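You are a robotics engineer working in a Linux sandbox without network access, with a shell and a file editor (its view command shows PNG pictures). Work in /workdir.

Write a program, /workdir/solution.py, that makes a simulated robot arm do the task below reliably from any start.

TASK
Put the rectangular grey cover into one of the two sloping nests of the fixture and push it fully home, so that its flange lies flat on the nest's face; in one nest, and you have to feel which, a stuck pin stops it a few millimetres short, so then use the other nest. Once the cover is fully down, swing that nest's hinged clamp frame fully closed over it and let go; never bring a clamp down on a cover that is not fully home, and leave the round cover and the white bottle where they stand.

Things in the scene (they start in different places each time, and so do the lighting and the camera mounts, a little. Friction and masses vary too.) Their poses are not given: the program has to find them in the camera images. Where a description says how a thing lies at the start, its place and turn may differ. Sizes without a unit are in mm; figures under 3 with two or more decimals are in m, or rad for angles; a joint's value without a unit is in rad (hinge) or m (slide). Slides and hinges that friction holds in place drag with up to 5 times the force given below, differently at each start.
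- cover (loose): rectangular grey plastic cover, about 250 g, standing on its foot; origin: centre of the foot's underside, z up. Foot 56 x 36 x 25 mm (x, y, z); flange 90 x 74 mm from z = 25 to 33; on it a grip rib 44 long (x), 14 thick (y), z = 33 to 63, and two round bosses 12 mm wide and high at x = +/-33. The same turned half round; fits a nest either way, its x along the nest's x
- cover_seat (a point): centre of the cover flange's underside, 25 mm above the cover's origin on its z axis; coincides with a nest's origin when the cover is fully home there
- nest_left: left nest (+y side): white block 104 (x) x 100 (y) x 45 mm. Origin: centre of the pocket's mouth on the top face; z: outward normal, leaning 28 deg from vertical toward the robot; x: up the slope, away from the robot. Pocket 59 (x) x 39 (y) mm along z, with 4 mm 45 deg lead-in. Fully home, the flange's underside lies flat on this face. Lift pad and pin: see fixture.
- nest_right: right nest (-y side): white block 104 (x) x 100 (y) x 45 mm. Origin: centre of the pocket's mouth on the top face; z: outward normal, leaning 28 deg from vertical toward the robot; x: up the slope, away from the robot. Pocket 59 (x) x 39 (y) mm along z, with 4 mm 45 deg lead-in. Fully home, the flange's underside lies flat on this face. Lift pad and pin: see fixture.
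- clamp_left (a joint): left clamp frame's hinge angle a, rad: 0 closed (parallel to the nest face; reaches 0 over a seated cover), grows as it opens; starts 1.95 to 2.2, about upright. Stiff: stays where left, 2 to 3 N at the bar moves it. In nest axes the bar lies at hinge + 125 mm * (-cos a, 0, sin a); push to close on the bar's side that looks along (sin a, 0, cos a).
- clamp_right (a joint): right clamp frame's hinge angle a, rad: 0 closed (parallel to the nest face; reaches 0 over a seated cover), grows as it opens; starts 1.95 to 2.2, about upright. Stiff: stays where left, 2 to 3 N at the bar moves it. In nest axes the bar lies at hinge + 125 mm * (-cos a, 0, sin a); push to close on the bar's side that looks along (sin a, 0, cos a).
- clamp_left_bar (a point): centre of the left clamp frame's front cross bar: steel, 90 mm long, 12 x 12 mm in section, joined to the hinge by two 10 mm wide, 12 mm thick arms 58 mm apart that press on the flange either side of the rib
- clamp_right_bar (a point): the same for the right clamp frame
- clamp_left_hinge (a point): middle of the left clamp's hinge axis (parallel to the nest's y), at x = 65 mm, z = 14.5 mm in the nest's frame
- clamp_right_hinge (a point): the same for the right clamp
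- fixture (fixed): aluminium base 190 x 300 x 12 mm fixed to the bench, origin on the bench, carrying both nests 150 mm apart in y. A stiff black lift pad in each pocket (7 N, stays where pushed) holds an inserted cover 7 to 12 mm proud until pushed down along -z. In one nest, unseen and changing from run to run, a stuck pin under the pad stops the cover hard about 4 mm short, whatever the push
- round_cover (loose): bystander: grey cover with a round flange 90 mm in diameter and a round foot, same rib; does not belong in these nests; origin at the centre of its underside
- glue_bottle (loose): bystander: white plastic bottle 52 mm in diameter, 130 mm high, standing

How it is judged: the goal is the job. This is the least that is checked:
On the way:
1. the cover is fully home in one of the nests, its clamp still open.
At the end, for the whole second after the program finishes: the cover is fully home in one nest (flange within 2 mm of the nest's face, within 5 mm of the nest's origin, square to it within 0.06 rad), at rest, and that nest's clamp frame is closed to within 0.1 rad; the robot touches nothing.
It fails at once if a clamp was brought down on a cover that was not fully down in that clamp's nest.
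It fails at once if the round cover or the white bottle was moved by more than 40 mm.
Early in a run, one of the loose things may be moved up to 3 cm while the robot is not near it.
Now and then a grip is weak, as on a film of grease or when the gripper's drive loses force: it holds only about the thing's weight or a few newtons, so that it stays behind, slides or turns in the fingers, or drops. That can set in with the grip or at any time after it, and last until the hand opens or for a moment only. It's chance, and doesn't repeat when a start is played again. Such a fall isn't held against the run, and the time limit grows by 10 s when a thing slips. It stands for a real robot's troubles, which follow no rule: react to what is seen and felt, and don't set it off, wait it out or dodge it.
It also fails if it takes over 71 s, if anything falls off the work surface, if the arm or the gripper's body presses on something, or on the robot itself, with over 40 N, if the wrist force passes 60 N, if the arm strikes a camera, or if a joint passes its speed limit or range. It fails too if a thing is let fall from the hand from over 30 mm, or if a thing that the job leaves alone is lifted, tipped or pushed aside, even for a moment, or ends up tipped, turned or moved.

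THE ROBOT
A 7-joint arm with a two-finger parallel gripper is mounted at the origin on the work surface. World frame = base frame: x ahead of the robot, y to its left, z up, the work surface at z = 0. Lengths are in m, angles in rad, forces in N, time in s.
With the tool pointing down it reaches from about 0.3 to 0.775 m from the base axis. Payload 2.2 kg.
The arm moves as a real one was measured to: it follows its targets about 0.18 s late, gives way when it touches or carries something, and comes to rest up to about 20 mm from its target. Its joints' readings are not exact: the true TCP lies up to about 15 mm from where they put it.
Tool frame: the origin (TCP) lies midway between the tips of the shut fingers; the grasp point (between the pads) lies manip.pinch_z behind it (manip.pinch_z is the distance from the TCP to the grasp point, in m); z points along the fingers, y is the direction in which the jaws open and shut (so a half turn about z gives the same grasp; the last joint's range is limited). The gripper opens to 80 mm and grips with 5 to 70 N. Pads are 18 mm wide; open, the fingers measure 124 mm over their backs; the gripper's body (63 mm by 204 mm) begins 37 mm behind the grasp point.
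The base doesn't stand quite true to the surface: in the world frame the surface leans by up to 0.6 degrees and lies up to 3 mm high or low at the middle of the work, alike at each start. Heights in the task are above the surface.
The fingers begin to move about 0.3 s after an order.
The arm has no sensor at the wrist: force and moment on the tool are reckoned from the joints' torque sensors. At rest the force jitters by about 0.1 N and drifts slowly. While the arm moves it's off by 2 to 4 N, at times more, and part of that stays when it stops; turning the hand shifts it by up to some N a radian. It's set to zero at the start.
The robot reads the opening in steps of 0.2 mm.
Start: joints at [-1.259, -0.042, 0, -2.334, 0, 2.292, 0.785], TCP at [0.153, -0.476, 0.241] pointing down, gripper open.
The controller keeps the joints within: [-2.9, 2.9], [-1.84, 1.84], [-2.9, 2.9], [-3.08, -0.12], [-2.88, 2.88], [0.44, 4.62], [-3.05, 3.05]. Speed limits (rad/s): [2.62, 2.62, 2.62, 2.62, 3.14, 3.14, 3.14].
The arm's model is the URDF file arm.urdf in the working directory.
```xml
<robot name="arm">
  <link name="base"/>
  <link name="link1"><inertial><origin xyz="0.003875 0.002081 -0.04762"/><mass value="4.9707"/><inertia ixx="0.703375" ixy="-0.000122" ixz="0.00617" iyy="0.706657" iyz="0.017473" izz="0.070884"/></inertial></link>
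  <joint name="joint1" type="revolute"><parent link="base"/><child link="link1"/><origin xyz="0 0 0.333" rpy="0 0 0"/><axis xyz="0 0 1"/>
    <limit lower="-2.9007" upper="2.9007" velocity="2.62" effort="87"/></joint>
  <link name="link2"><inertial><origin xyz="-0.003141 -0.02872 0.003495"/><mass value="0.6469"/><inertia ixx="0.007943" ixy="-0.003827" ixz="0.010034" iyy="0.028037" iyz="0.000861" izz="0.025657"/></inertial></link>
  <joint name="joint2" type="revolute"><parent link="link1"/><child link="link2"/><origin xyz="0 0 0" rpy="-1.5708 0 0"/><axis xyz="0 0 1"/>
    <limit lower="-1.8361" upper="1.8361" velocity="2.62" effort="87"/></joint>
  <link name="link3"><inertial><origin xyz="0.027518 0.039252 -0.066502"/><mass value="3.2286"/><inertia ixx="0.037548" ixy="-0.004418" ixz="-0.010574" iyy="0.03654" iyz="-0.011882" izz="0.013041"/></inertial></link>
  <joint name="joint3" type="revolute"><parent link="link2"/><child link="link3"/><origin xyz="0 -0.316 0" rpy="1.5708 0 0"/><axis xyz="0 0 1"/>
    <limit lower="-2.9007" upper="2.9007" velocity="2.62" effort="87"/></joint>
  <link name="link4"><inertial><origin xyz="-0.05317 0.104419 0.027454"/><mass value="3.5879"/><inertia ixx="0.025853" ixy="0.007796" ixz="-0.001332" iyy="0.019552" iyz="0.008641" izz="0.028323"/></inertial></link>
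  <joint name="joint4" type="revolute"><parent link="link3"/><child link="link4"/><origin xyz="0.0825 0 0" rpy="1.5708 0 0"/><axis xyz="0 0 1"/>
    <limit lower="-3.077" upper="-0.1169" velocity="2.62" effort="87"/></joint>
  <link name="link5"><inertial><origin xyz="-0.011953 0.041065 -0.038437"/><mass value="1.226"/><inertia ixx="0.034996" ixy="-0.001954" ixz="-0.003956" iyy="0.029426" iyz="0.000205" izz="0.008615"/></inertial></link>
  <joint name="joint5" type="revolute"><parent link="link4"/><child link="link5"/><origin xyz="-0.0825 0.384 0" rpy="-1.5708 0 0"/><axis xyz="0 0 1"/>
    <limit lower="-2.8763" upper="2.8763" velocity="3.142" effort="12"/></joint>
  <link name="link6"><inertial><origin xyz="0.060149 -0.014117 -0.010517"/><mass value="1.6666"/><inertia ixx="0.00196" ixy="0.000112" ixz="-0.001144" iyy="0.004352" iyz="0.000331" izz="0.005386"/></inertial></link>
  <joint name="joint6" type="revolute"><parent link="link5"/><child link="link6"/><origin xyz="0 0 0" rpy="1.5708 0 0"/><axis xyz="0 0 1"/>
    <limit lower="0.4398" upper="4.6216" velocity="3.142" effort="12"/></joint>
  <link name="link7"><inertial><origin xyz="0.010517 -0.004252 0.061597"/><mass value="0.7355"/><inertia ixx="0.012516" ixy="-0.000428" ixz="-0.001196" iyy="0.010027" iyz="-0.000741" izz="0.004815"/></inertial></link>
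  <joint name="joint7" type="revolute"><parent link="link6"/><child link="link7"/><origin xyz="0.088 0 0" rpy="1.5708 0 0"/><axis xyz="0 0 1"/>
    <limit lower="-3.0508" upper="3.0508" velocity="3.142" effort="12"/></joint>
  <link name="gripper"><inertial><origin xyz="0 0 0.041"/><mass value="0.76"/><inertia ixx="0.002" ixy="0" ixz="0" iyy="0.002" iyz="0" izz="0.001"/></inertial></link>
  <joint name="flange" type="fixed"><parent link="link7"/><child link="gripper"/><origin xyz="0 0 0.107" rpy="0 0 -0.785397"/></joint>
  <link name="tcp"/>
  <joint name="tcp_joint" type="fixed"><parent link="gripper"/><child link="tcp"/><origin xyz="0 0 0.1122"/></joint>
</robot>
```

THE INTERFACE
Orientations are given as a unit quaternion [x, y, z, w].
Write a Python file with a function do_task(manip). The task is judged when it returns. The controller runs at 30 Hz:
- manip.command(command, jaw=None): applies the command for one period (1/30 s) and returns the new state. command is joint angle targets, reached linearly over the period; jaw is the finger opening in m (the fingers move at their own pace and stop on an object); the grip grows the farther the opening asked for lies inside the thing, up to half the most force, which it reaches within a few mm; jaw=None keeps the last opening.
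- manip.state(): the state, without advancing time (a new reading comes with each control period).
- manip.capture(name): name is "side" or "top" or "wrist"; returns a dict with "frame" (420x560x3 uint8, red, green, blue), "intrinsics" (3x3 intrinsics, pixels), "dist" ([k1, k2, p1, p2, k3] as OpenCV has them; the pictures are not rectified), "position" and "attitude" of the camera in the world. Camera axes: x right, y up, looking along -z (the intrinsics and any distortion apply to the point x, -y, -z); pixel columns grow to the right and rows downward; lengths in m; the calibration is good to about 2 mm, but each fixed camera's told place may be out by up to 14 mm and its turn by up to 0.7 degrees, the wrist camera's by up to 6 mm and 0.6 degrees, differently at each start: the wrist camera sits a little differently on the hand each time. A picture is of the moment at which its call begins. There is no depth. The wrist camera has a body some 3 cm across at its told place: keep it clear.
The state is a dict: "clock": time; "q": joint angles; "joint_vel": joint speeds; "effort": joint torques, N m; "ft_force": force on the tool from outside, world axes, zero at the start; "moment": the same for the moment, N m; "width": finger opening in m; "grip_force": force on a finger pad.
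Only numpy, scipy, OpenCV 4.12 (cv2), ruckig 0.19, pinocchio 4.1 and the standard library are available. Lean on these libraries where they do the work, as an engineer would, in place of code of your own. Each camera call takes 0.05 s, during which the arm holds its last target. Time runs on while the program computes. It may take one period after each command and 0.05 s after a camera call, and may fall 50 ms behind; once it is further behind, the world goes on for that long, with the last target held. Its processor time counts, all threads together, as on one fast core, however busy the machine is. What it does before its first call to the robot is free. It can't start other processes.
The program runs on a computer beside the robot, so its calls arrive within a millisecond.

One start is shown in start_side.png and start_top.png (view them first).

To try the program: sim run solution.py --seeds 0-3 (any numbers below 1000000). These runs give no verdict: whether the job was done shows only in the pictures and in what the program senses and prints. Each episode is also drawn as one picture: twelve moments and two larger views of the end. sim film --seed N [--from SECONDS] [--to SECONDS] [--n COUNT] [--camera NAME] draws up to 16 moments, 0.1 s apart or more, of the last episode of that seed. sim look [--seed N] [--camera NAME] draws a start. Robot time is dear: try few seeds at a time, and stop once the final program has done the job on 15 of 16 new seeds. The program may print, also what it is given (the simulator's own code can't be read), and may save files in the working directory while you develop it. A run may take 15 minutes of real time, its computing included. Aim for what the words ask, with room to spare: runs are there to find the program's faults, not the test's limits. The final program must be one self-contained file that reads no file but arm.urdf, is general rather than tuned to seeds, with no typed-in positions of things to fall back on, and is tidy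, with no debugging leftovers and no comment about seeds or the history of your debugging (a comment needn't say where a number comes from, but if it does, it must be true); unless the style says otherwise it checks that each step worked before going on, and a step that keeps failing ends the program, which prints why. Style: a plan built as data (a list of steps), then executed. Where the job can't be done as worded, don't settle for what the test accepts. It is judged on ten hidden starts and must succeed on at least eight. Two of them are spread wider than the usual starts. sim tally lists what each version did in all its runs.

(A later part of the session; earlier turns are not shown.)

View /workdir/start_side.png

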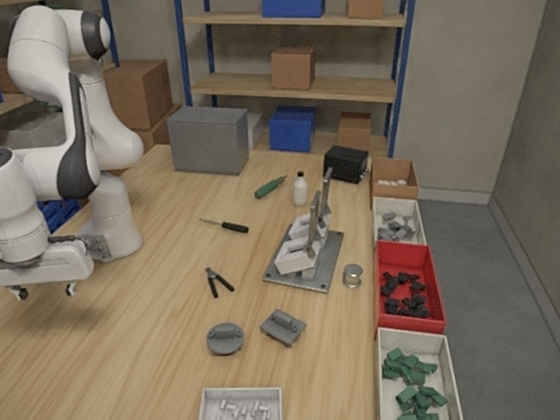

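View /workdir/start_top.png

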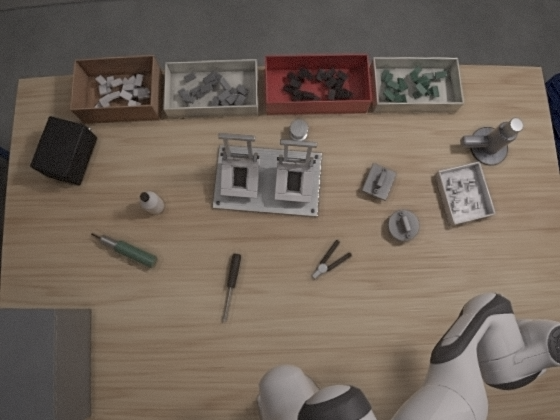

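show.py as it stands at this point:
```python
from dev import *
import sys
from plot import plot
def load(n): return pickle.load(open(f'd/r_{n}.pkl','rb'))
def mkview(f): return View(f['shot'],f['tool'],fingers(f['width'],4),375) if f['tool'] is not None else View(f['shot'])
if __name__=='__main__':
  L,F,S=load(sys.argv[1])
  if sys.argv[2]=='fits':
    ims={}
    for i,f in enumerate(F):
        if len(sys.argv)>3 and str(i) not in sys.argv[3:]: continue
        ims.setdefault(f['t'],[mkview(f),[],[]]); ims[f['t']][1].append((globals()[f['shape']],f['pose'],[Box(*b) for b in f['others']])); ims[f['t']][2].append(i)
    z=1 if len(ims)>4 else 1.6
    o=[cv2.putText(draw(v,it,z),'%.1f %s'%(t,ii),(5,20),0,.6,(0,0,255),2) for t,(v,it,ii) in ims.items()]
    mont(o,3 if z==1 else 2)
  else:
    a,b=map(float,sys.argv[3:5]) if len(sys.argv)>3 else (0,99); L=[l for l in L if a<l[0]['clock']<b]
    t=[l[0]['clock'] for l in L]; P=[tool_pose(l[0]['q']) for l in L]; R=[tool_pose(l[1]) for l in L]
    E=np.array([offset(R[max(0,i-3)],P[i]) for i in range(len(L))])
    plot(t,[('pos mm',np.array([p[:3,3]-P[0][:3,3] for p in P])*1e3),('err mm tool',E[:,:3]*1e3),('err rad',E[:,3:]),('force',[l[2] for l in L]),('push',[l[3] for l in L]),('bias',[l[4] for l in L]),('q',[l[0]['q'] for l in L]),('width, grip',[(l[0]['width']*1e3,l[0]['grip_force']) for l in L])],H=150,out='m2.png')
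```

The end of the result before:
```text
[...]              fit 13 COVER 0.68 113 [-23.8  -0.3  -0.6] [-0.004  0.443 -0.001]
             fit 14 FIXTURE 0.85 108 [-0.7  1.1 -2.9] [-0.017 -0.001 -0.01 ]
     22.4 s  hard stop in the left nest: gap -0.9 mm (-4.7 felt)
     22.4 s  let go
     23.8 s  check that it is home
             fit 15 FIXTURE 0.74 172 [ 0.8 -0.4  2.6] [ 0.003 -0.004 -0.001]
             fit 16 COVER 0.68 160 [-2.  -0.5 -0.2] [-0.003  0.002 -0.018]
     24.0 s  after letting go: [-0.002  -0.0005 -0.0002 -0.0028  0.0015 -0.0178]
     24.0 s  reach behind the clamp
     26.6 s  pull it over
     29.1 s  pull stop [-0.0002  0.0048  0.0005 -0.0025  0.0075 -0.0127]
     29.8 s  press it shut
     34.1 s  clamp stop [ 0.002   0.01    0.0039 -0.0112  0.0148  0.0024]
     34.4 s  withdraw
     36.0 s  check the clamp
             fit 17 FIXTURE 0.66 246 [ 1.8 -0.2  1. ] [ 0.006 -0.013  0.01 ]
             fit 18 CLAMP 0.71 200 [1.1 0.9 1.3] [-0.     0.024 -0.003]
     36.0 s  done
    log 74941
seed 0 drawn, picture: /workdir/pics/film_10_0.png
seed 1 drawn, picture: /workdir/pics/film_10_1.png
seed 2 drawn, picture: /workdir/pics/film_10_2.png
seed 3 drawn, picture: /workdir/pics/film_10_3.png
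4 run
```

```bash
cd /workdir; cat > fd.py <<'E'
from show import *
# force/depth trace in the nest axes
rows=[]
for n in sys.argv[1:]:
    L,F,S=load(n); t=np.array([l[0]['clock'] for l in L]); pu=np.array([np.linalg.norm(l[3]) for l in L])
    for i,f in enumerate(F):
        k=np.searchsorted(t,f['t'])
        if f['shape']=='FIXTURE' and pu[min(k,len(t)-1)]>30:
            N=f['pose']@turn(y=-SLOPE); sel=range(k-90,k+25); T0=f['tool']
            P=np.array([(tool_pose(L[j][0]['q'])-T0)[:3,3]@N[:3,:3] for j in sel])*1e3; Fo=np.array([L[j][2]@N[:3,:3] for j in sel])
            rows.append(('%s fit %d t=%.1f  pos xyz (clip), F xyz'%(n,i,f['t']),np.c_[np.clip(P*3,-10,50),Fo]))
plot(np.arange(115)/30,rows,H=190,out='m2.png')
E
python fd.py b8099 39e27 0db9b 74941; python show.py 39e27 fits 6 7 12 13 14 15 16 17
```

View /workdir/m.png

View /workdir/m2.png

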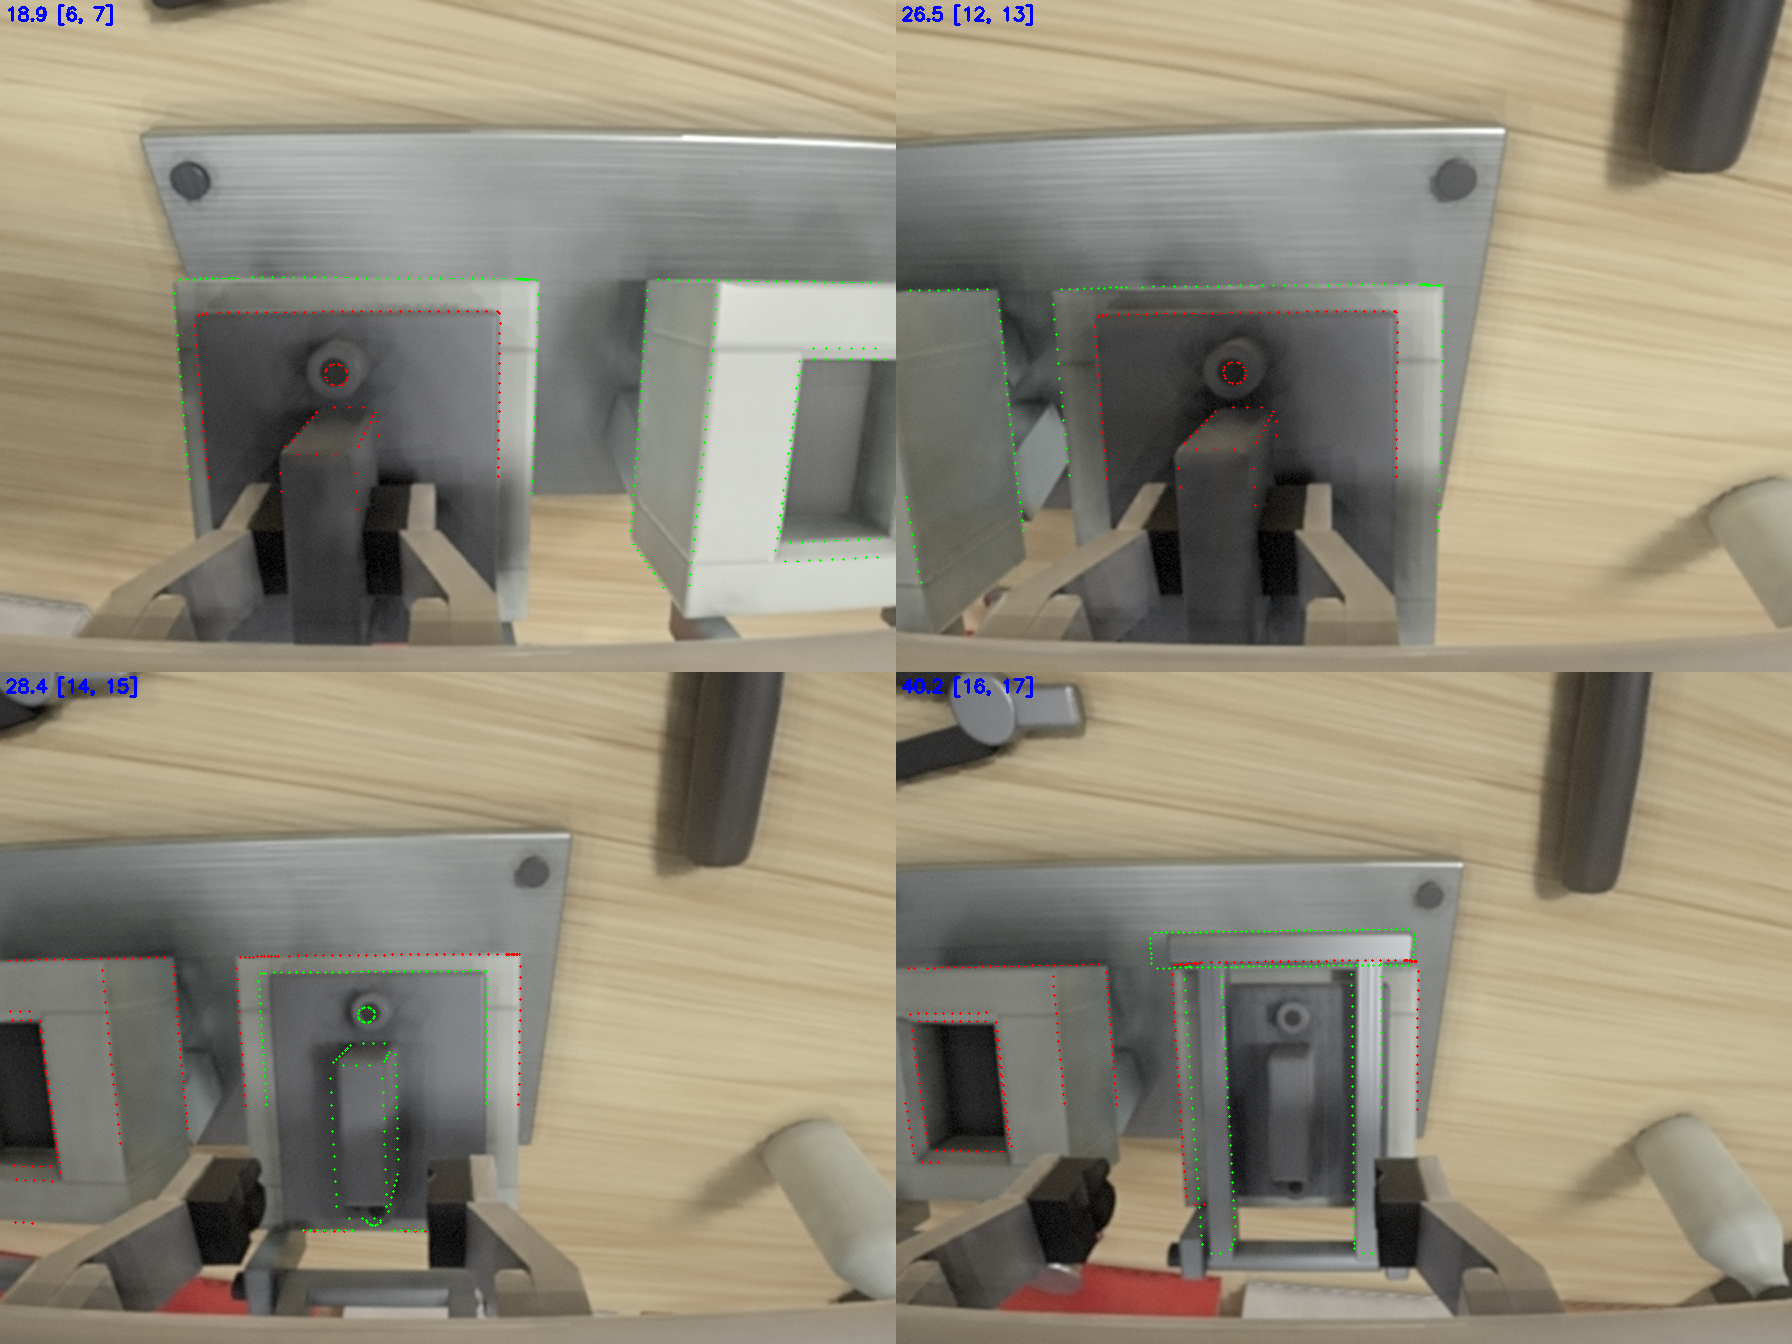

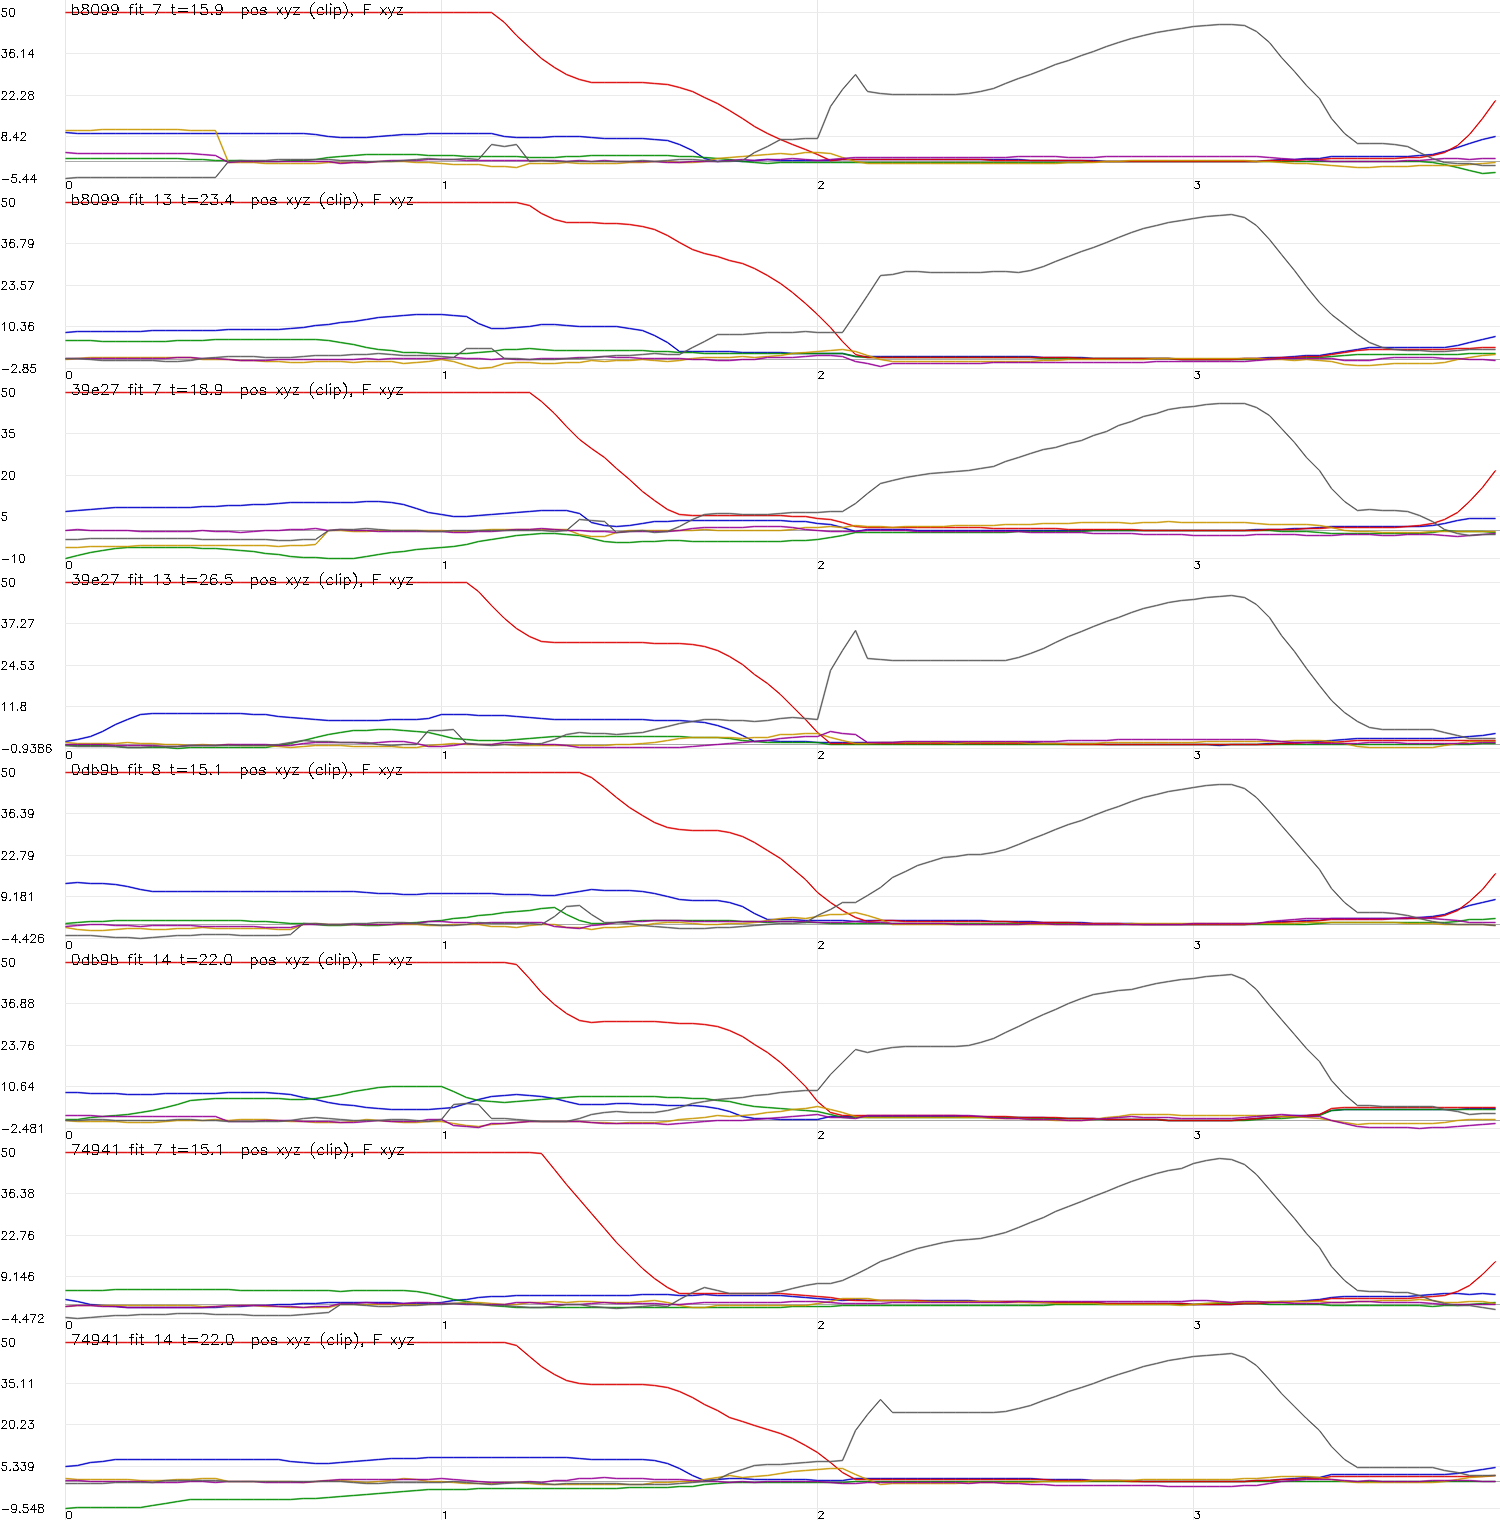

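```bash
cd /workdir; cat > z.py <<'E'
from show import *
ims=[]
for n in sys.argv[1:]:
    L,F,S=load(n); t=np.array([l[0]['clock'] for l in L]); pu=np.array([np.linalg.norm(l[3]) for l in L])
    for i,f in enumerate(F):
        k=np.searchsorted(t,f['t'])
        if f['shape']=='FIXTURE' and pu[min(k,len(t)-1)]>30:
            v=mkview(f); im=cv2.resize(v.image*1.25,None,fx=3,fy=3,interpolation=cv2.INTER_CUBIC).clip(0,255).astype('u1')
            for sh,p,c in ((FIXTURE,f['pose'],(0,255,0)),(COVER,F[i-1]['pose'],(255,0,0))):
                pts,_=sh.seen_from(v,p)
                for u in v.project(apply(p,pts))[::2]: cv2.circle(im,tuple(np.round((u+.5)*3-.5).astype(int).tolist()),1,c,-1)
            ims.append(im[480:930,250:1150].copy())
mont(ims,2)
E
python z.py b8099 39e27 0db9b 74941
```

View /workdir/m.png

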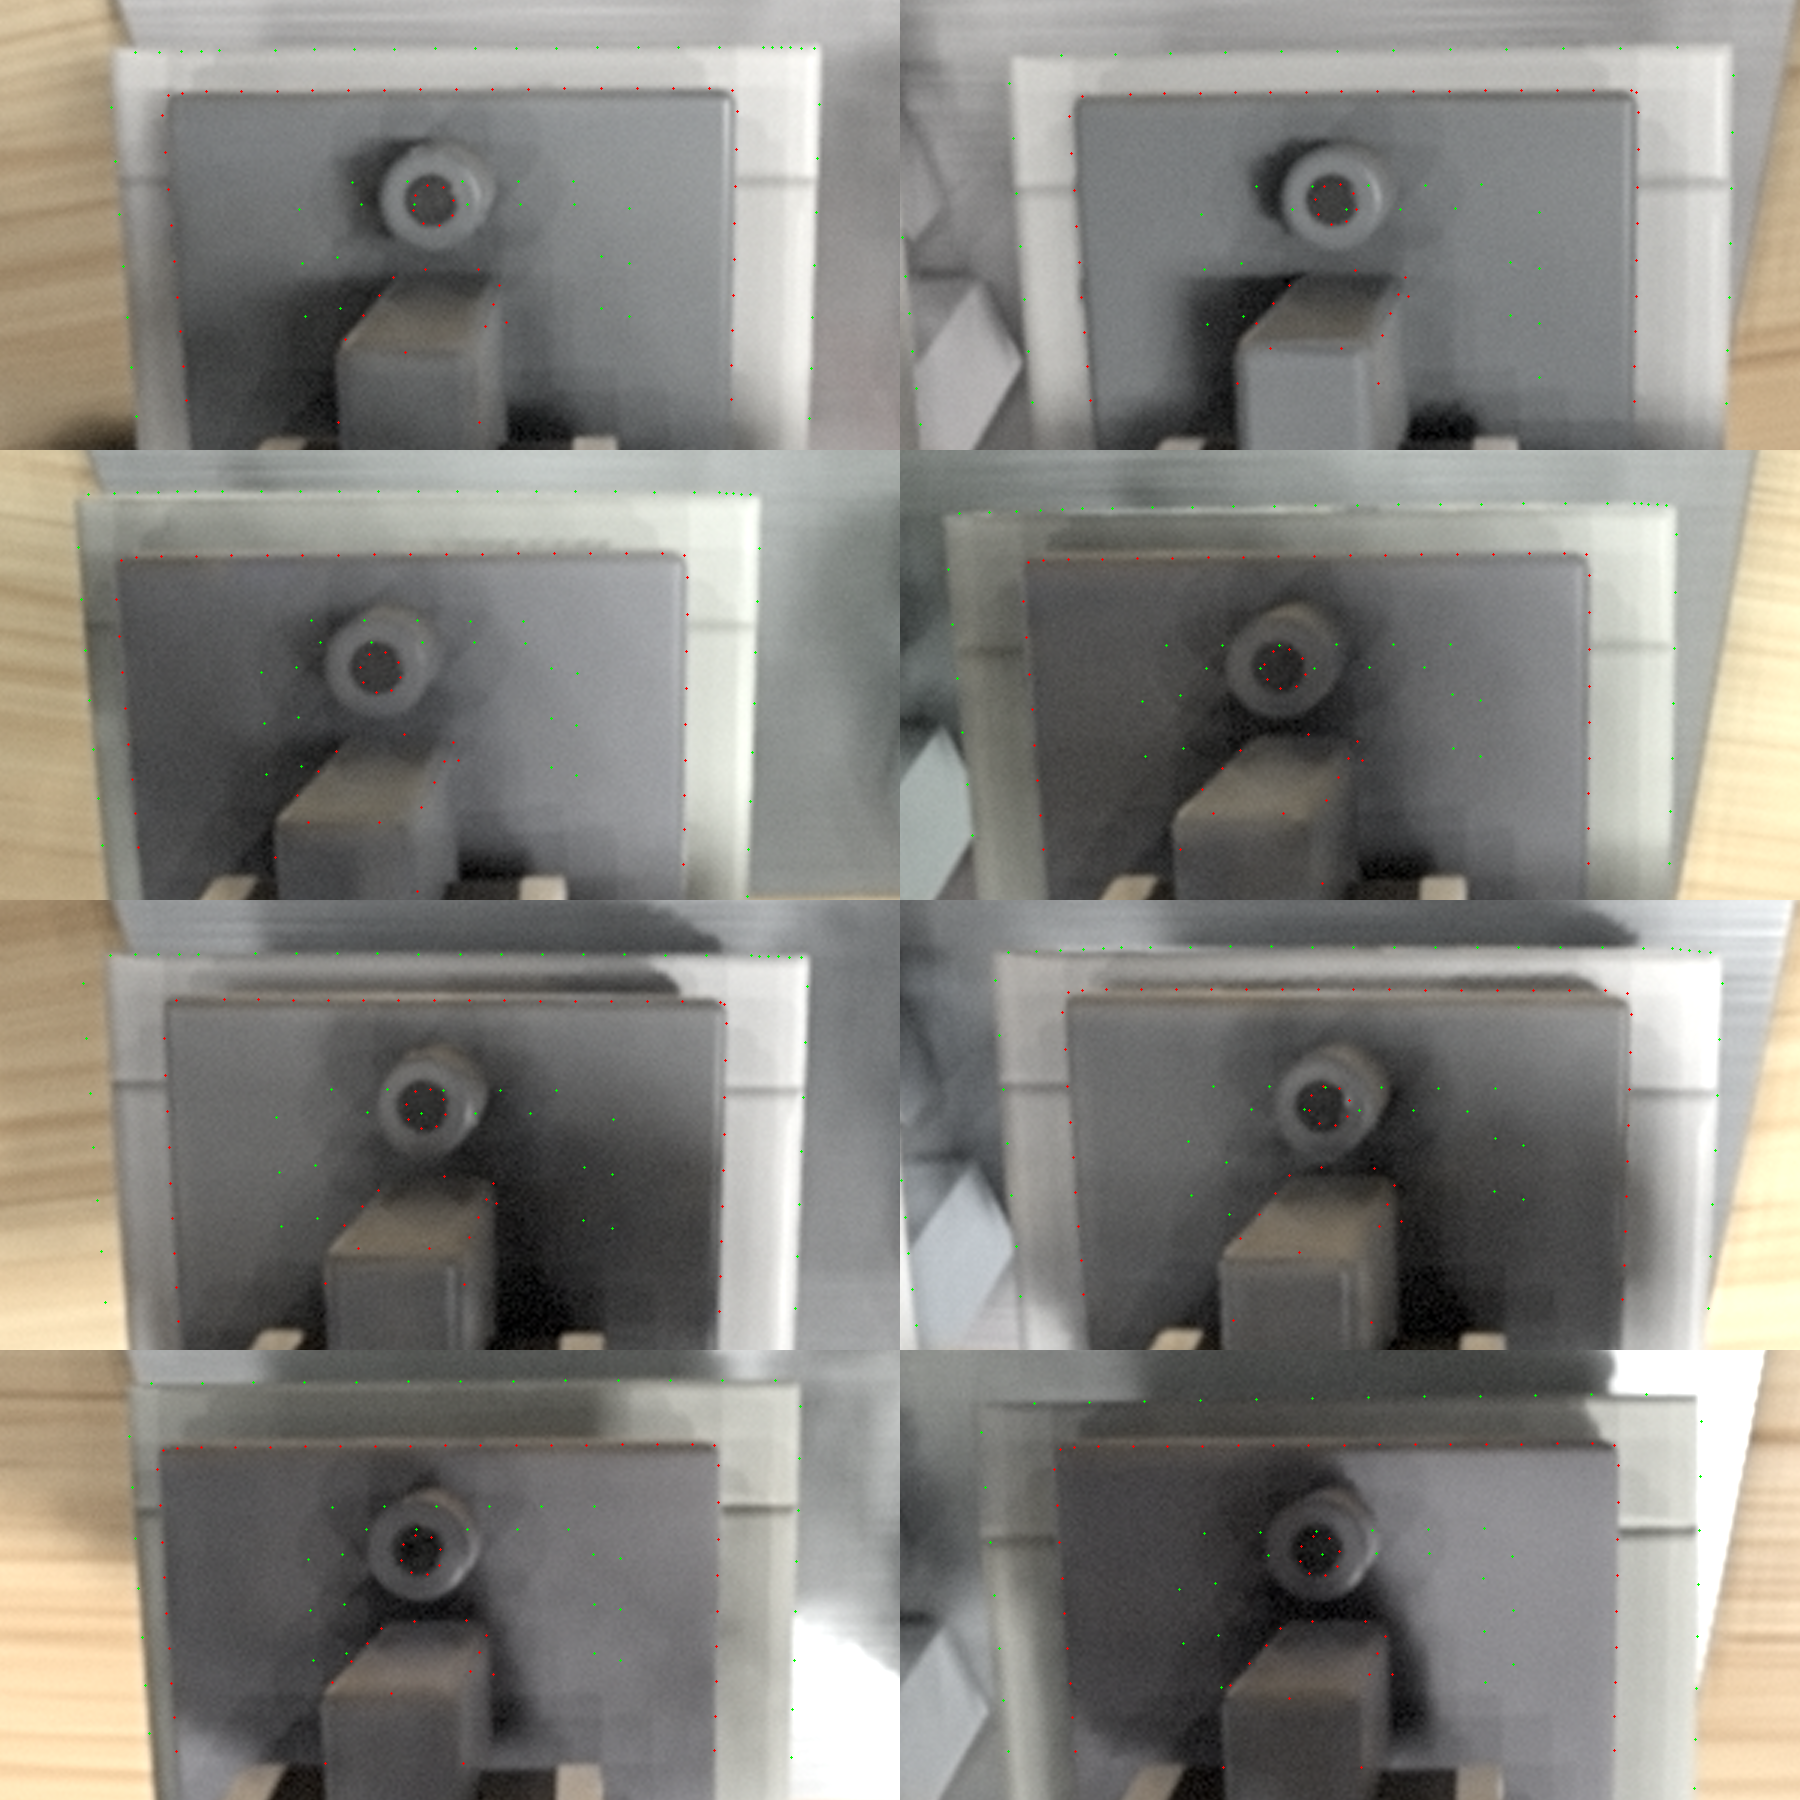

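```bash
cd /workdir; cat > z2.py <<'E'
from show import *
ims=[]
for n in sys.argv[1:]:
    L,F,S=load(n); FF=[f for f in F if f['shape']=='FIXTURE']
    for f in (FF[0],FF[3],FF[-2]):
        v=mkview(f); N=f['pose']@nest_frame('right')
        # unwrap the pocket's -y wall: columns x, rows depth
        x,z=np.meshgrid(np.arange(-30,30,.2),np.arange(0,-32,-.2))
        a=v.sample(v.project(apply(N,np.stack([x,x*0-19.5,z],-1)*MM)))
        y,z=np.meshgrid(np.arange(-20,20,.2),np.arange(0,-32,-.2))
        b=v.sample(v.project(apply(N,np.stack([y*0+29.5,y,z],-1)*MM)))
        im=(np.hstack([a,b])*1.8).clip(0,255).astype('u1')
        for d in (13,18,21,25): im[d*5,::8]=(255,0,0)
        ims.append(im)
mont(ims,3)
E
python z2.py b8099 39e27 0db9b 74941
python - <<'E'
from show import *
for n in ['39e27','74941','b8099']:
    L,F,S=load(n); t=np.array([l[0]['clock'] for l in L]); pu=np.array([np.linalg.norm(l[3]) for l in L])
    for i,f in enumerate(F):
        k=np.searchsorted(t,f['t'])
        if f['shape']=='FIXTURE' and pu[min(k,len(t)-1)]>30:
            N=f['pose']@nest_frame('right'); H=inv(F[i-1]['tool'])@F[i-1]['pose']; m0=L[k-75][0]['moment']; print(n)
            for j in range(k-66,k+1,3):
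                s=L[j][0]; o=offset(N@shift(z=-.025),tool_pose(s['q'])@H); print('%.2f'%s['clock'],(o[:3]*1e3).round(1),o[3:],(L[j][2]@N[:3,:3]).round(1),((s['moment']-m0)@N[:3,:3]).round(2),s['grip_force'],s['width'])
            break
E
```

View /workdir/m.png

```text
39e27
16.74 [ 4.7 -2.  36.4] [ 0.004 -0.004  0.001] [-0.2 -0.2  0.6] [ 0.   -0.06 -0.06] 34.987274408340454 0.01392
16.84 [ 4.3 -1.3 35.9] [ 0.004 -0.002  0.006] [ 0.  -0.4 -0. ] [ 0.01 -0.09 -0.12] 34.987767934799194 0.01392
16.94 [ 3.  -1.1 33.9] [-0.     0.002  0.011] [-0.2 -0.6 -0.5] [ 0.01 -0.02 -0.06] 34.98738169670105 0.01392
17.04 [ 2.8 -0.5 30.4] [-0.005  0.003  0.013] [-0.  -0.5  0.1] [ 0.03 -0.01 -0.1 ] 34.987472891807556 0.01392
17.14 [ 3.3  0.2 26.2] [-0.006  0.003  0.014] [ 0.2  0.2 -0.2] [ 0.05 -0.02 -0.15] 34.98734772205353 0.01392
17.24 [ 3.5  0.4 21.7] [-0.005  0.003  0.014] [ 0.3  0.3 -0.4] [ 0.05 -0.05 -0.07] 34.987428188323975 0.01392
17.34 [ 2.  -0.2 17.5] [-0.005  0.005  0.014] [-2.2 -0.3  3.4] [-0.06  0.33 -0.02] 34.99842882156372 0.01392
17.44 [ 1.7 -0.7 13.7] [-0.006  0.004  0.014] [-0.1 -0.4 -0.3] [ 0.01 -0.07 -0.09] 34.9982088804245 0.01392
17.54 [ 2.2 -0.3 10.2] [-0.003  0.004  0.012] [-0.1 -0.4 -0.5] [ 0.03  0.01 -0.1 ] 34.99828398227692 0.01392
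17.64 [ 2.3 -0.4  9.4] [-0.003  0.004  0.012] [0.1 1.  5.9] [ 0.21  0.42 -0.17] 34.99856472015381 0.01392
17.74 [ 2.3 -0.4  9.4] [-0.003  0.004  0.012] [-0.2  1.1  5.8] [ 0.21  0.43 -0.2 ] 34.99873638153076 0.01392
17.84 [ 2.2 -0.4  9.4] [-0.003  0.004  0.012] [0.1 1.3 6.1] [ 0.17  0.43 -0.2 ] 34.99880075454712 0.01392
17.94 [ 1.9 -0.1  9.1] [-0.002  0.004  0.012] [ 1.2 -0.2  6.6] [-0.19  0.1  -0.06] 35.00259339809418 0.01392
18.04 [0.8 0.8 8.1] [0.002 0.006 0.01 ] [ 1.6 -0.4  9.8] [-0.16  0.35 -0.06] 35.01681983470917 0.01392
18.14 [1.  0.8 8. ] [0.002 0.006 0.01 ] [ 1.   0.  18.2] [ 0.01  1.07 -0.05] 35.015398263931274 0.01392
18.24 [1.  0.8 7.9] [0.002 0.006 0.01 ] [ 1.4 -0.3 20.5] [ 0.02  1.09 -0.03] 35.01638889312744 0.01392
18.34 [1.  0.9 7.9] [0.002 0.006 0.01 ] [ 1.7 -0.4 21.6] [ 0.03  1.12 -0.04] 35.0170361995697 0.01392
18.44 [0.9 0.9 7.9] [0.002 0.006 0.009] [ 2.  -0.4 24.7] [ 0.01  1.22 -0.01] 35.0208306312561 0.01392
18.54 [0.9 1.  7.8] [0.002 0.006 0.009] [ 2.4 -0.8 29.1] [-0.11  1.24  0.01] 35.01911222934723 0.01392
18.64 [0.9 1.  7.8] [0.002 0.006 0.009] [ 2.7 -0.8 32.5] [-0.07  1.36 -0.01] 35.0215619802475 0.01392
18.74 [0.9 1.1 7.7] [0.003 0.006 0.009] [ 2.8 -1.3 38.1] [-0.11  1.67  0.02] 35.02613425254822 0.01392
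18.84 [1.  1.1 7.6] [0.003 0.006 0.009] [ 3.  -1.5 42.3] [-0.17  1.84  0.04] 35.02641677856445 0.01392
18.94 [1.  1.2 7.6] [0.003 0.006 0.009] [ 2.8 -1.7 44.8] [-0.14  1.93  0.05] 35.02495586872101 0.01392
74941
12.93 [ 2.4  0.2 39.5] [-0.004 -0.002  0.004] [-0.1  0.5 -0.3] [ 0.    0.05 -0.  ] 34.896873235702515 0.01392
13.03 [ 2.3  0.2 39.2] [-0.004 -0.002  0.004] [ 0.   0.4 -0.5] [ 0.03  0.06 -0.02] 34.897087812423706 0.01392
13.13 [ 2.4 -0.5 37.1] [-0.005 -0.001  0.004] [ 0.1  0.3 -0. ] [-0.03  0.07  0.04] 34.89715576171875 0.01392
13.23 [ 2.9 -1.3 32.6] [-0.006 -0.001  0.003] [ 0.6  0.  -0. ] [-0.05  0.03  0.05] 34.89713966846466 0.01392
13.33 [ 3.2 -1.7 27.3] [-0.006 -0.002  0.002] [-0.1  0.5 -0.7] [ 0.02  0.03 -0.01] 34.89708602428436 0.01392
13.43 [ 3.2 -1.7 22.1] [-0.005 -0.002  0.002] [ 0.9 -0.1 -0.5] [-0.01  0.05  0.02] 34.8969966173172 0.01392
13.53 [ 3.2 -1.7 17.2] [-0.005 -0.002  0.002] [ 0.8  0.4 -0.6] [ 0.03  0.01 -0.01] 34.89684462547302 0.01392
13.63 [ 3.2 -1.7 12.6] [-0.005 -0.002  0.002] [ 0.7  0.2 -1.1] [ 0.01 -0.01 -0.02] 34.897103905677795 0.01392
13.73 [ 3.2 -1.7  9.2] [-0.005 -0.001  0.002] [ 0.6 -0.1 -0.7] [-0.04  0.05  0.06] 34.89698767662048 0.01392
13.83 [ 3.2 -1.7  8.5] [-0.004 -0.001  0.002] [-0.9  0.7  5.4] [ 0.07  0.35 -0.02] 34.8956698179245 0.01392
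13.93 [ 3.2 -1.7  8.5] [-0.004 -0.001  0.002] [-0.4  0.6  3.6] [ 0.06  0.36 -0.02] 34.89585757255554 0.01392
14.03 [ 3.1 -1.6  8.4] [-0.004 -0.001  0.002] [-0.4  0.7  4.1] [ 0.06  0.39 -0.02] 34.89501178264618 0.01392
14.13 [ 2.8 -1.5  8.2] [-0.004 -0.001  0.002] [0.1 0.8 7. ] [-0.06  0.08  0.  ] 34.896013140678406 0.01392
14.23 [ 2.6 -1.4  7.7] [-0.004 -0.001  0.002] [2.1 0.4 9.7] [-0.13  0.44  0.  ] 34.90205526351929 0.01392
14.33 [ 2.6 -1.4  7.7] [-0.003 -0.     0.002] [ 1.1  0.5 15.4] [-0.06  0.64 -0.01] 34.904488921165466 0.01392
14.43 [ 2.5 -1.4  7.7] [-0.003 -0.     0.001] [ 1.1  0.5 19.4] [-0.05  0.82 -0.01] 34.90486979484558 0.01392
14.53 [ 2.5 -1.4  7.6] [-0.003 -0.     0.001] [ 0.9  0.6 21.4] [-0.03  0.92 -0.01] 34.904860854148865 0.01392
14.63 [ 2.5 -1.4  7.6] [-0.003 -0.     0.001] [ 0.7  0.7 23.7] [-0.01  1.12 -0.01] 34.90518629550934 0.01392
14.73 [ 2.4 -1.4  7.5] [-0.003 -0.     0.001] [ 0.5  1.  28.7] [ 0.04  1.43 -0.02] 34.90455150604248 0.01392
14.83 [ 2.3 -1.3  7.5] [-0.003  0.     0.001] [ 0.2  0.9 33.7] [ 0.06  1.71 -0.02] 34.90446925163269 0.01392
14.93 [ 2.3 -1.3  7.4] [-0.003  0.     0.001] [ 0.1  1.  38.7] [ 0.09  2.01 -0.03] 34.90388631820679 0.01392
15.03 [ 2.2 -1.3  7.4] [-0.003  0.     0.001] [-0.1  1.1 42.8] [ 0.11  2.22 -0.03] 34.90357518196106 0.01392
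15.13 [ 2.1 -1.3  7.3] [-0.003  0.     0.001] [-0.1  1.3 46.2] [ 0.41  2.38 -0.04] 34.96564865112305 0.01392
b8099
13.71 [ 1.2  0.7 33.4] [-0.001  0.005 -0.006] [-0.4 -0.3  0. ] [ 0.07 -0.11  0.02] 34.91913557052612 0.01392
13.81 [ 1.5  0.8 29.6] [ 0.     0.004 -0.006] [0.  0.5 0.6] [ 0.05 -0.05 -0.01] 34.919312596321106 0.01392
13.91 [ 1.7  0.6 25.2] [ 0.     0.003 -0.005] [-0.5  0.7  0.9] [ 0.01  0.   -0.02] 34.91898000240326 0.01392
14.01 [ 1.7  0.5 20.3] [-0.     0.004 -0.005] [-0.8  0.4  0.6] [ 0.16 -0.16 -0.02] 34.91956114768982 0.01392
14.11 [ 1.2  0.5 15.9] [-0.     0.005 -0.005] [-1.8  0.3  5.6] [ 0.05  0.02 -0.02] 34.92013692855835 0.01392
14.21 [ 1.3  0.4 12.2] [-0.001  0.005 -0.004] [-0.5  0.5  0. ] [ 0.08 -0.01 -0.03] 34.91922855377197 0.01392
14.31 [ 1.1  0.6 10.6] [-0.001  0.006 -0.004] [-0.6  0.2  0.1] [ 0.07 -0.01 -0.03] 34.91969704627991 0.01392
14.41 [ 1.1  0.6 10.6] [-0.001  0.006 -0.004] [-0.4  0.1  0.2] [ 0.03 -0.07  0.01] 34.918901324272156 0.01392
14.51 [ 0.7  0.6 10.3] [-0.001  0.007 -0.004] [ 0.  -0.2  0.5] [-0.05 -0.08  0.03] 34.9191552400589 0.01392
14.61 [-1.5  0.4  8.9] [-0.002  0.012 -0.003] [-0.1  0.   0.3] [ 0.04 -0.23  0.06] 34.91903007030487 0.01392
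14.71 [-1.8 -0.2  6.6] [-0.004  0.015 -0.002] [1.8 0.6 0.4] [ 0.12 -0.57 -0.07] 34.920068979263306 0.01392
14.81 [-1.8 -0.3  4.2] [-0.005  0.017 -0.   ] [2.7 0.8 7.5] [ 0.19 -0.37 -0.02] 34.93647873401642 0.01392
14.91 [-2.  -0.3  2.5] [-0.006  0.02   0.001] [3.  0.5 7.7] [ 0.26 -0.51 -0.06] 34.945982694625854 0.01392
15.01 [-1.8 -0.4  2. ] [-0.006  0.02   0.001] [ 0.1  1.5 29.3] [ 0.52  1.09 -0.1 ] 34.95345175266266 0.01392
15.11 [-1.8 -0.4  2. ] [-0.006  0.02   0.001] [-0.7  1.5 22.5] [ 0.48  1.07 -0.09] 34.951021671295166 0.01392
15.21 [-1.8 -0.4  2. ] [-0.006  0.02   0.001] [-0.7  1.4 22.6] [ 0.46  1.09 -0.09] 34.950955510139465 0.01392
15.31 [-1.8 -0.4  2. ] [-0.006  0.02   0.001] [-0.7  1.4 22.7] [ 0.46  1.08 -0.09] 34.951459765434265 0.01392
15.41 [-1.9 -0.4  1.9] [-0.007  0.02   0.001] [-0.6  1.5 26.1] [ 0.53  1.32 -0.11] 34.95808303356171 0.01392
15.51 [-2.  -0.4  1.9] [-0.007  0.02   0.001] [-0.6  1.6 30.8] [ 0.55  1.52 -0.12] 34.962297677993774 0.01392
15.61 [-2.  -0.3  1.8] [-0.007  0.02   0.002] [-0.3  1.5 35.5] [ 0.55  1.67 -0.12] 34.966514110565186 0.01392
15.71 [-2.1 -0.3  1.8] [-0.007  0.021  0.002] [ 0.2  1.7 39.8] [ 0.6   1.82 -0.11] 34.96716499328613 0.01392
15.81 [-2.1 -0.3  1.8] [-0.007  0.021  0.002] [ 0.3  1.8 43.1] [ 0.61  1.94 -0.12] 34.969051480293274 0.01392
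15.91 [-2.2 -0.3  1.7] [-0.007  0.021  0.002] [ 0.3  1.8 45.1] [ 0.62  2.01 -0.13] 34.968591928482056 0.01392
```

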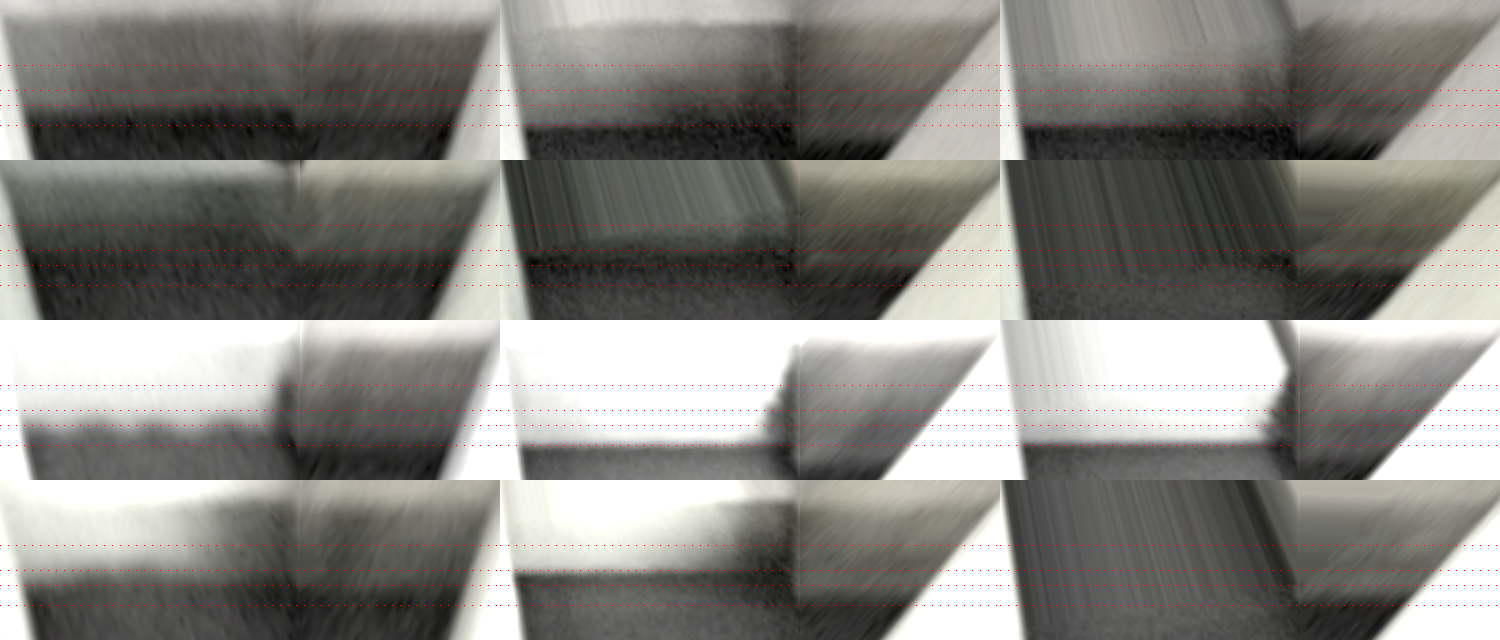

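```bash
cd /workdir; cat > t3.py <<'E'
from show import *
from collections import defaultdict
R=defaultdict(list)
for n in ['b8099','39e27','0db9b','74941']:
    L,F,S=load(n)
    for f in F:
        if f['shape']=='CLAMP' or f['support']<.72: continue
        if f['shape']=='FIXTURE' and f is not F[0]: continue
        v=mkview(f); sh=globals()[f['shape']]; P=f['pose']
        p,d=sh.seen_from(v,P); px,nr,c=v.contrast_across(apply(P,p),d@P[:3,:3].T,4); fo,st=nearest_edges(c,4,3)
        for pi,di,ni,foi,sti,pxi in zip(p,d,nr,fo,st,px):
            fr=np.eye(4) if f['shape']=='COVER' else nest_frame('left' if pi[1]>0 else 'right')
            l=apply(inv(fr),pi)*1e3; dl=di@fr[:3,:3]; ax=np.abs(dl).argmax()
            if abs(dl[ax])<.99: continue
            l2=l.copy(); l2[ax]=0; key=(f['shape'],'' if f['shape']=='COVER' else 'LR'[int(pi[1]<0)],tuple(np.abs(l2).round(1).tolist()) if f['shape']=='COVER' else tuple(l2.round(1).tolist()))
            out=np.r_[l2[:2],0]; 
            if ax==2: continue
            out/=np.linalg.norm(out); s=(v.project(apply(P@fr,(l+out)*MM))-pxi)@ni
            R[key].append((foi/s if sti>0 else np.nan,sti))
for k in sorted(R):
    a=np.array(R[k]); print(k,len(a),'out mm %.2f +- %.2f'%(np.nanmedian(a[:,0]),np.nanstd(a[:,0])),'strength %.2f'%a[:,1].mean())
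E
python t3.py
python - <<'E'
from show import *
c=pickle.load(open(sorted(glob.glob('d/start*'))[0],'rb')); 
a=cv2.resize(c['side']['frame'][150:420,330:560],None,fx=3,fy=3,interpolation=cv2.INTER_CUBIC); b=cv2.resize(c['top']['frame'][0:270,250:480],None,fx=3,fy=3,interpolation=cv2.INTER_CUBIC)
v=View(c['top']); w=View(c['side'])
def ray(v,u):
    x=cv2.undistortPoints(np.array([[u]],float),np.array([[v.focal,0,v.centre[0]],[0,v.focal,v.centre[1]],[0,0,1]]),v.dist)[0,0]; return v.pose[:3,:3]@np.r_[x,1]
for u in ((264,117),(366,117)):
  d=ray(v,u)
  for k,z in enumerate((0,.03,.06,.09,.12)):
    P=v.pose[:3,3]+d*(z-v.pose[2,3])/d[2]; q=(w.project(P)-[330,150])*3; print(P)
    cv2.circle(a,tuple(q.astype(int).tolist()),3,(0,0,255),-1); cv2.putText(a,str(z),tuple(q.astype(int).tolist()),0,.5,(0,0,255))
  cv2.circle(b,((u[0]-250)*3,u[1]*3),3,(0,0,255),-1)
mont([a,b],2)
E
```

View /workdir/m.png

```text
('COVER', '', (0.0, 7.0, 33.0)) 119 out mm -0.49 +- 0.54 strength 0.46
('COVER', '', (0.0, 7.0, 63.0)) 253 out mm -0.03 +- 0.63 strength 0.48
('COVER', '', (0.0, 37.0, 25.0)) 36 out mm -0.06 +- 0.19 strength 0.49
('COVER', '', (0.0, 37.0, 33.0)) 1173 out mm -0.02 +- 0.39 strength 0.65
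('COVER', '', (22.0, 0.0, 33.0)) 90 out mm -0.32 +- 0.45 strength 0.46
('COVER', '', (22.0, 0.0, 63.0)) 117 out mm 0.09 +- 0.62 strength 0.46
('COVER', '', (45.0, 0.0, 25.0)) 870 out mm 0.02 +- 0.18 strength 0.69
('COVER', '', (45.0, 0.0, 33.0)) 177 out mm 0.10 +- 0.76 strength 0.58
('FIXTURE', 'L', (-52.0, 0.0, -45.0)) 75 out mm -0.05 +- 0.63 strength 0.67
('FIXTURE', 'L', (-52.0, 0.0, 0.0)) 52 out mm 0.00 +- 0.13 strength 0.69
('FIXTURE', 'L', (-33.5, 0.0, -0.0)) 33 out mm 0.87 +- 1.23 strength 0.31
('FIXTURE', 'L', (-29.5, 0.0, -4.0)) 27 out mm -0.00 +- 0.17 strength 0.86
('FIXTURE', 'L', (0.0, -50.0, -45.0)) 26 out mm -0.67 +- 0.92 strength 0.59
('FIXTURE', 'L', (0.0, -50.0, -0.0)) 52 out mm -0.09 +- 0.29 strength 0.75
('FIXTURE', 'L', (0.0, -23.5, 0.0)) 40 out mm 0.44 +- 1.05 strength 0.26
('FIXTURE', 'L', (0.0, -19.5, -4.0)) 35 out mm -0.35 +- 0.16 strength 0.88
('FIXTURE', 'L', (0.0, 19.5, -4.0)) 18 out mm -0.33 +- 0.12 strength 0.66
('FIXTURE', 'L', (0.0, 23.5, -0.0)) 23 out mm 0.57 +- 0.29 strength 0.69
('FIXTURE', 'L', (0.0, 50.0, -0.0)) 48 out mm -0.21 +- 0.39 strength 0.53
('FIXTURE', 'L', (29.5, 0.0, -4.0)) 5 out mm -0.14 +- 0.08 strength 0.80
('FIXTURE', 'L', (33.5, 0.0, 0.0)) 7 out mm 0.25 +- 0.37 strength 0.52
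('FIXTURE', 'L', (52.0, 0.0, -0.0)) 27 out mm 0.07 +- 0.71 strength 0.66
('FIXTURE', 'R', (-52.0, 0.0, -45.0)) 75 out mm 0.01 +- 0.27 strength 0.71
('FIXTURE', 'R', (-52.0, 0.0, 0.0)) 36 out mm -0.86 +- 0.64 strength 0.47
('FIXTURE', 'R', (-33.5, 0.0, -0.0)) 33 out mm 0.32 +- 1.78 strength 0.31
('FIXTURE', 'R', (-29.5, 0.0, -4.0)) 27 out mm 0.07 +- 0.11 strength 0.83
('FIXTURE', 'R', (0.0, -50.0, -0.0)) 32 out mm -0.68 +- 0.54 strength 0.63
('FIXTURE', 'R', (0.0, -23.5, 0.0)) 16 out mm 2.01 +- 1.33 strength 0.44
('FIXTURE', 'R', (0.0, -19.5, -4.0)) 24 out mm 0.14 +- 0.18 strength 0.68
('FIXTURE', 'R', (0.0, 19.5, -4.0)) 42 out mm -0.83 +- 0.17 strength 0.82
('FIXTURE', 'R', (0.0, 23.5, -0.0)) 48 out mm 1.24 +- 1.03 strength 0.55
('FIXTURE', 'R', (0.0, 50.0, -45.0)) 78 out mm -0.01 +- 0.18 strength 0.70
('FIXTURE', 'R', (0.0, 50.0, -0.0)) 78 out mm -0.05 +- 0.86 strength 0.48
('FIXTURE', 'R', (29.5, 0.0, -4.0)) 20 out mm -0.36 +- 0.15 strength 0.73
('FIXTURE', 'R', (33.5, 0.0, 0.0)) 22 out mm 0.74 +- 0.71 strength 0.54
('FIXTURE', 'R', (52.0, 0.0, -0.0)) 51 out mm 0.16 +- 0.66 strength 0.69
[0.827 0.045 0.   ]
[0.815 0.045 0.03 ]
[0.803 0.044 0.06 ]
[0.791 0.044 0.09 ]
[0.779 0.043 0.12 ]
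[ 0.825 -0.263  0.   ]
[ 0.813 -0.256  0.03 ]
[ 0.801 -0.25   0.06 ]
[ 0.789 -0.244  0.09 ]
[ 0.778 -0.237  0.12 ]
```

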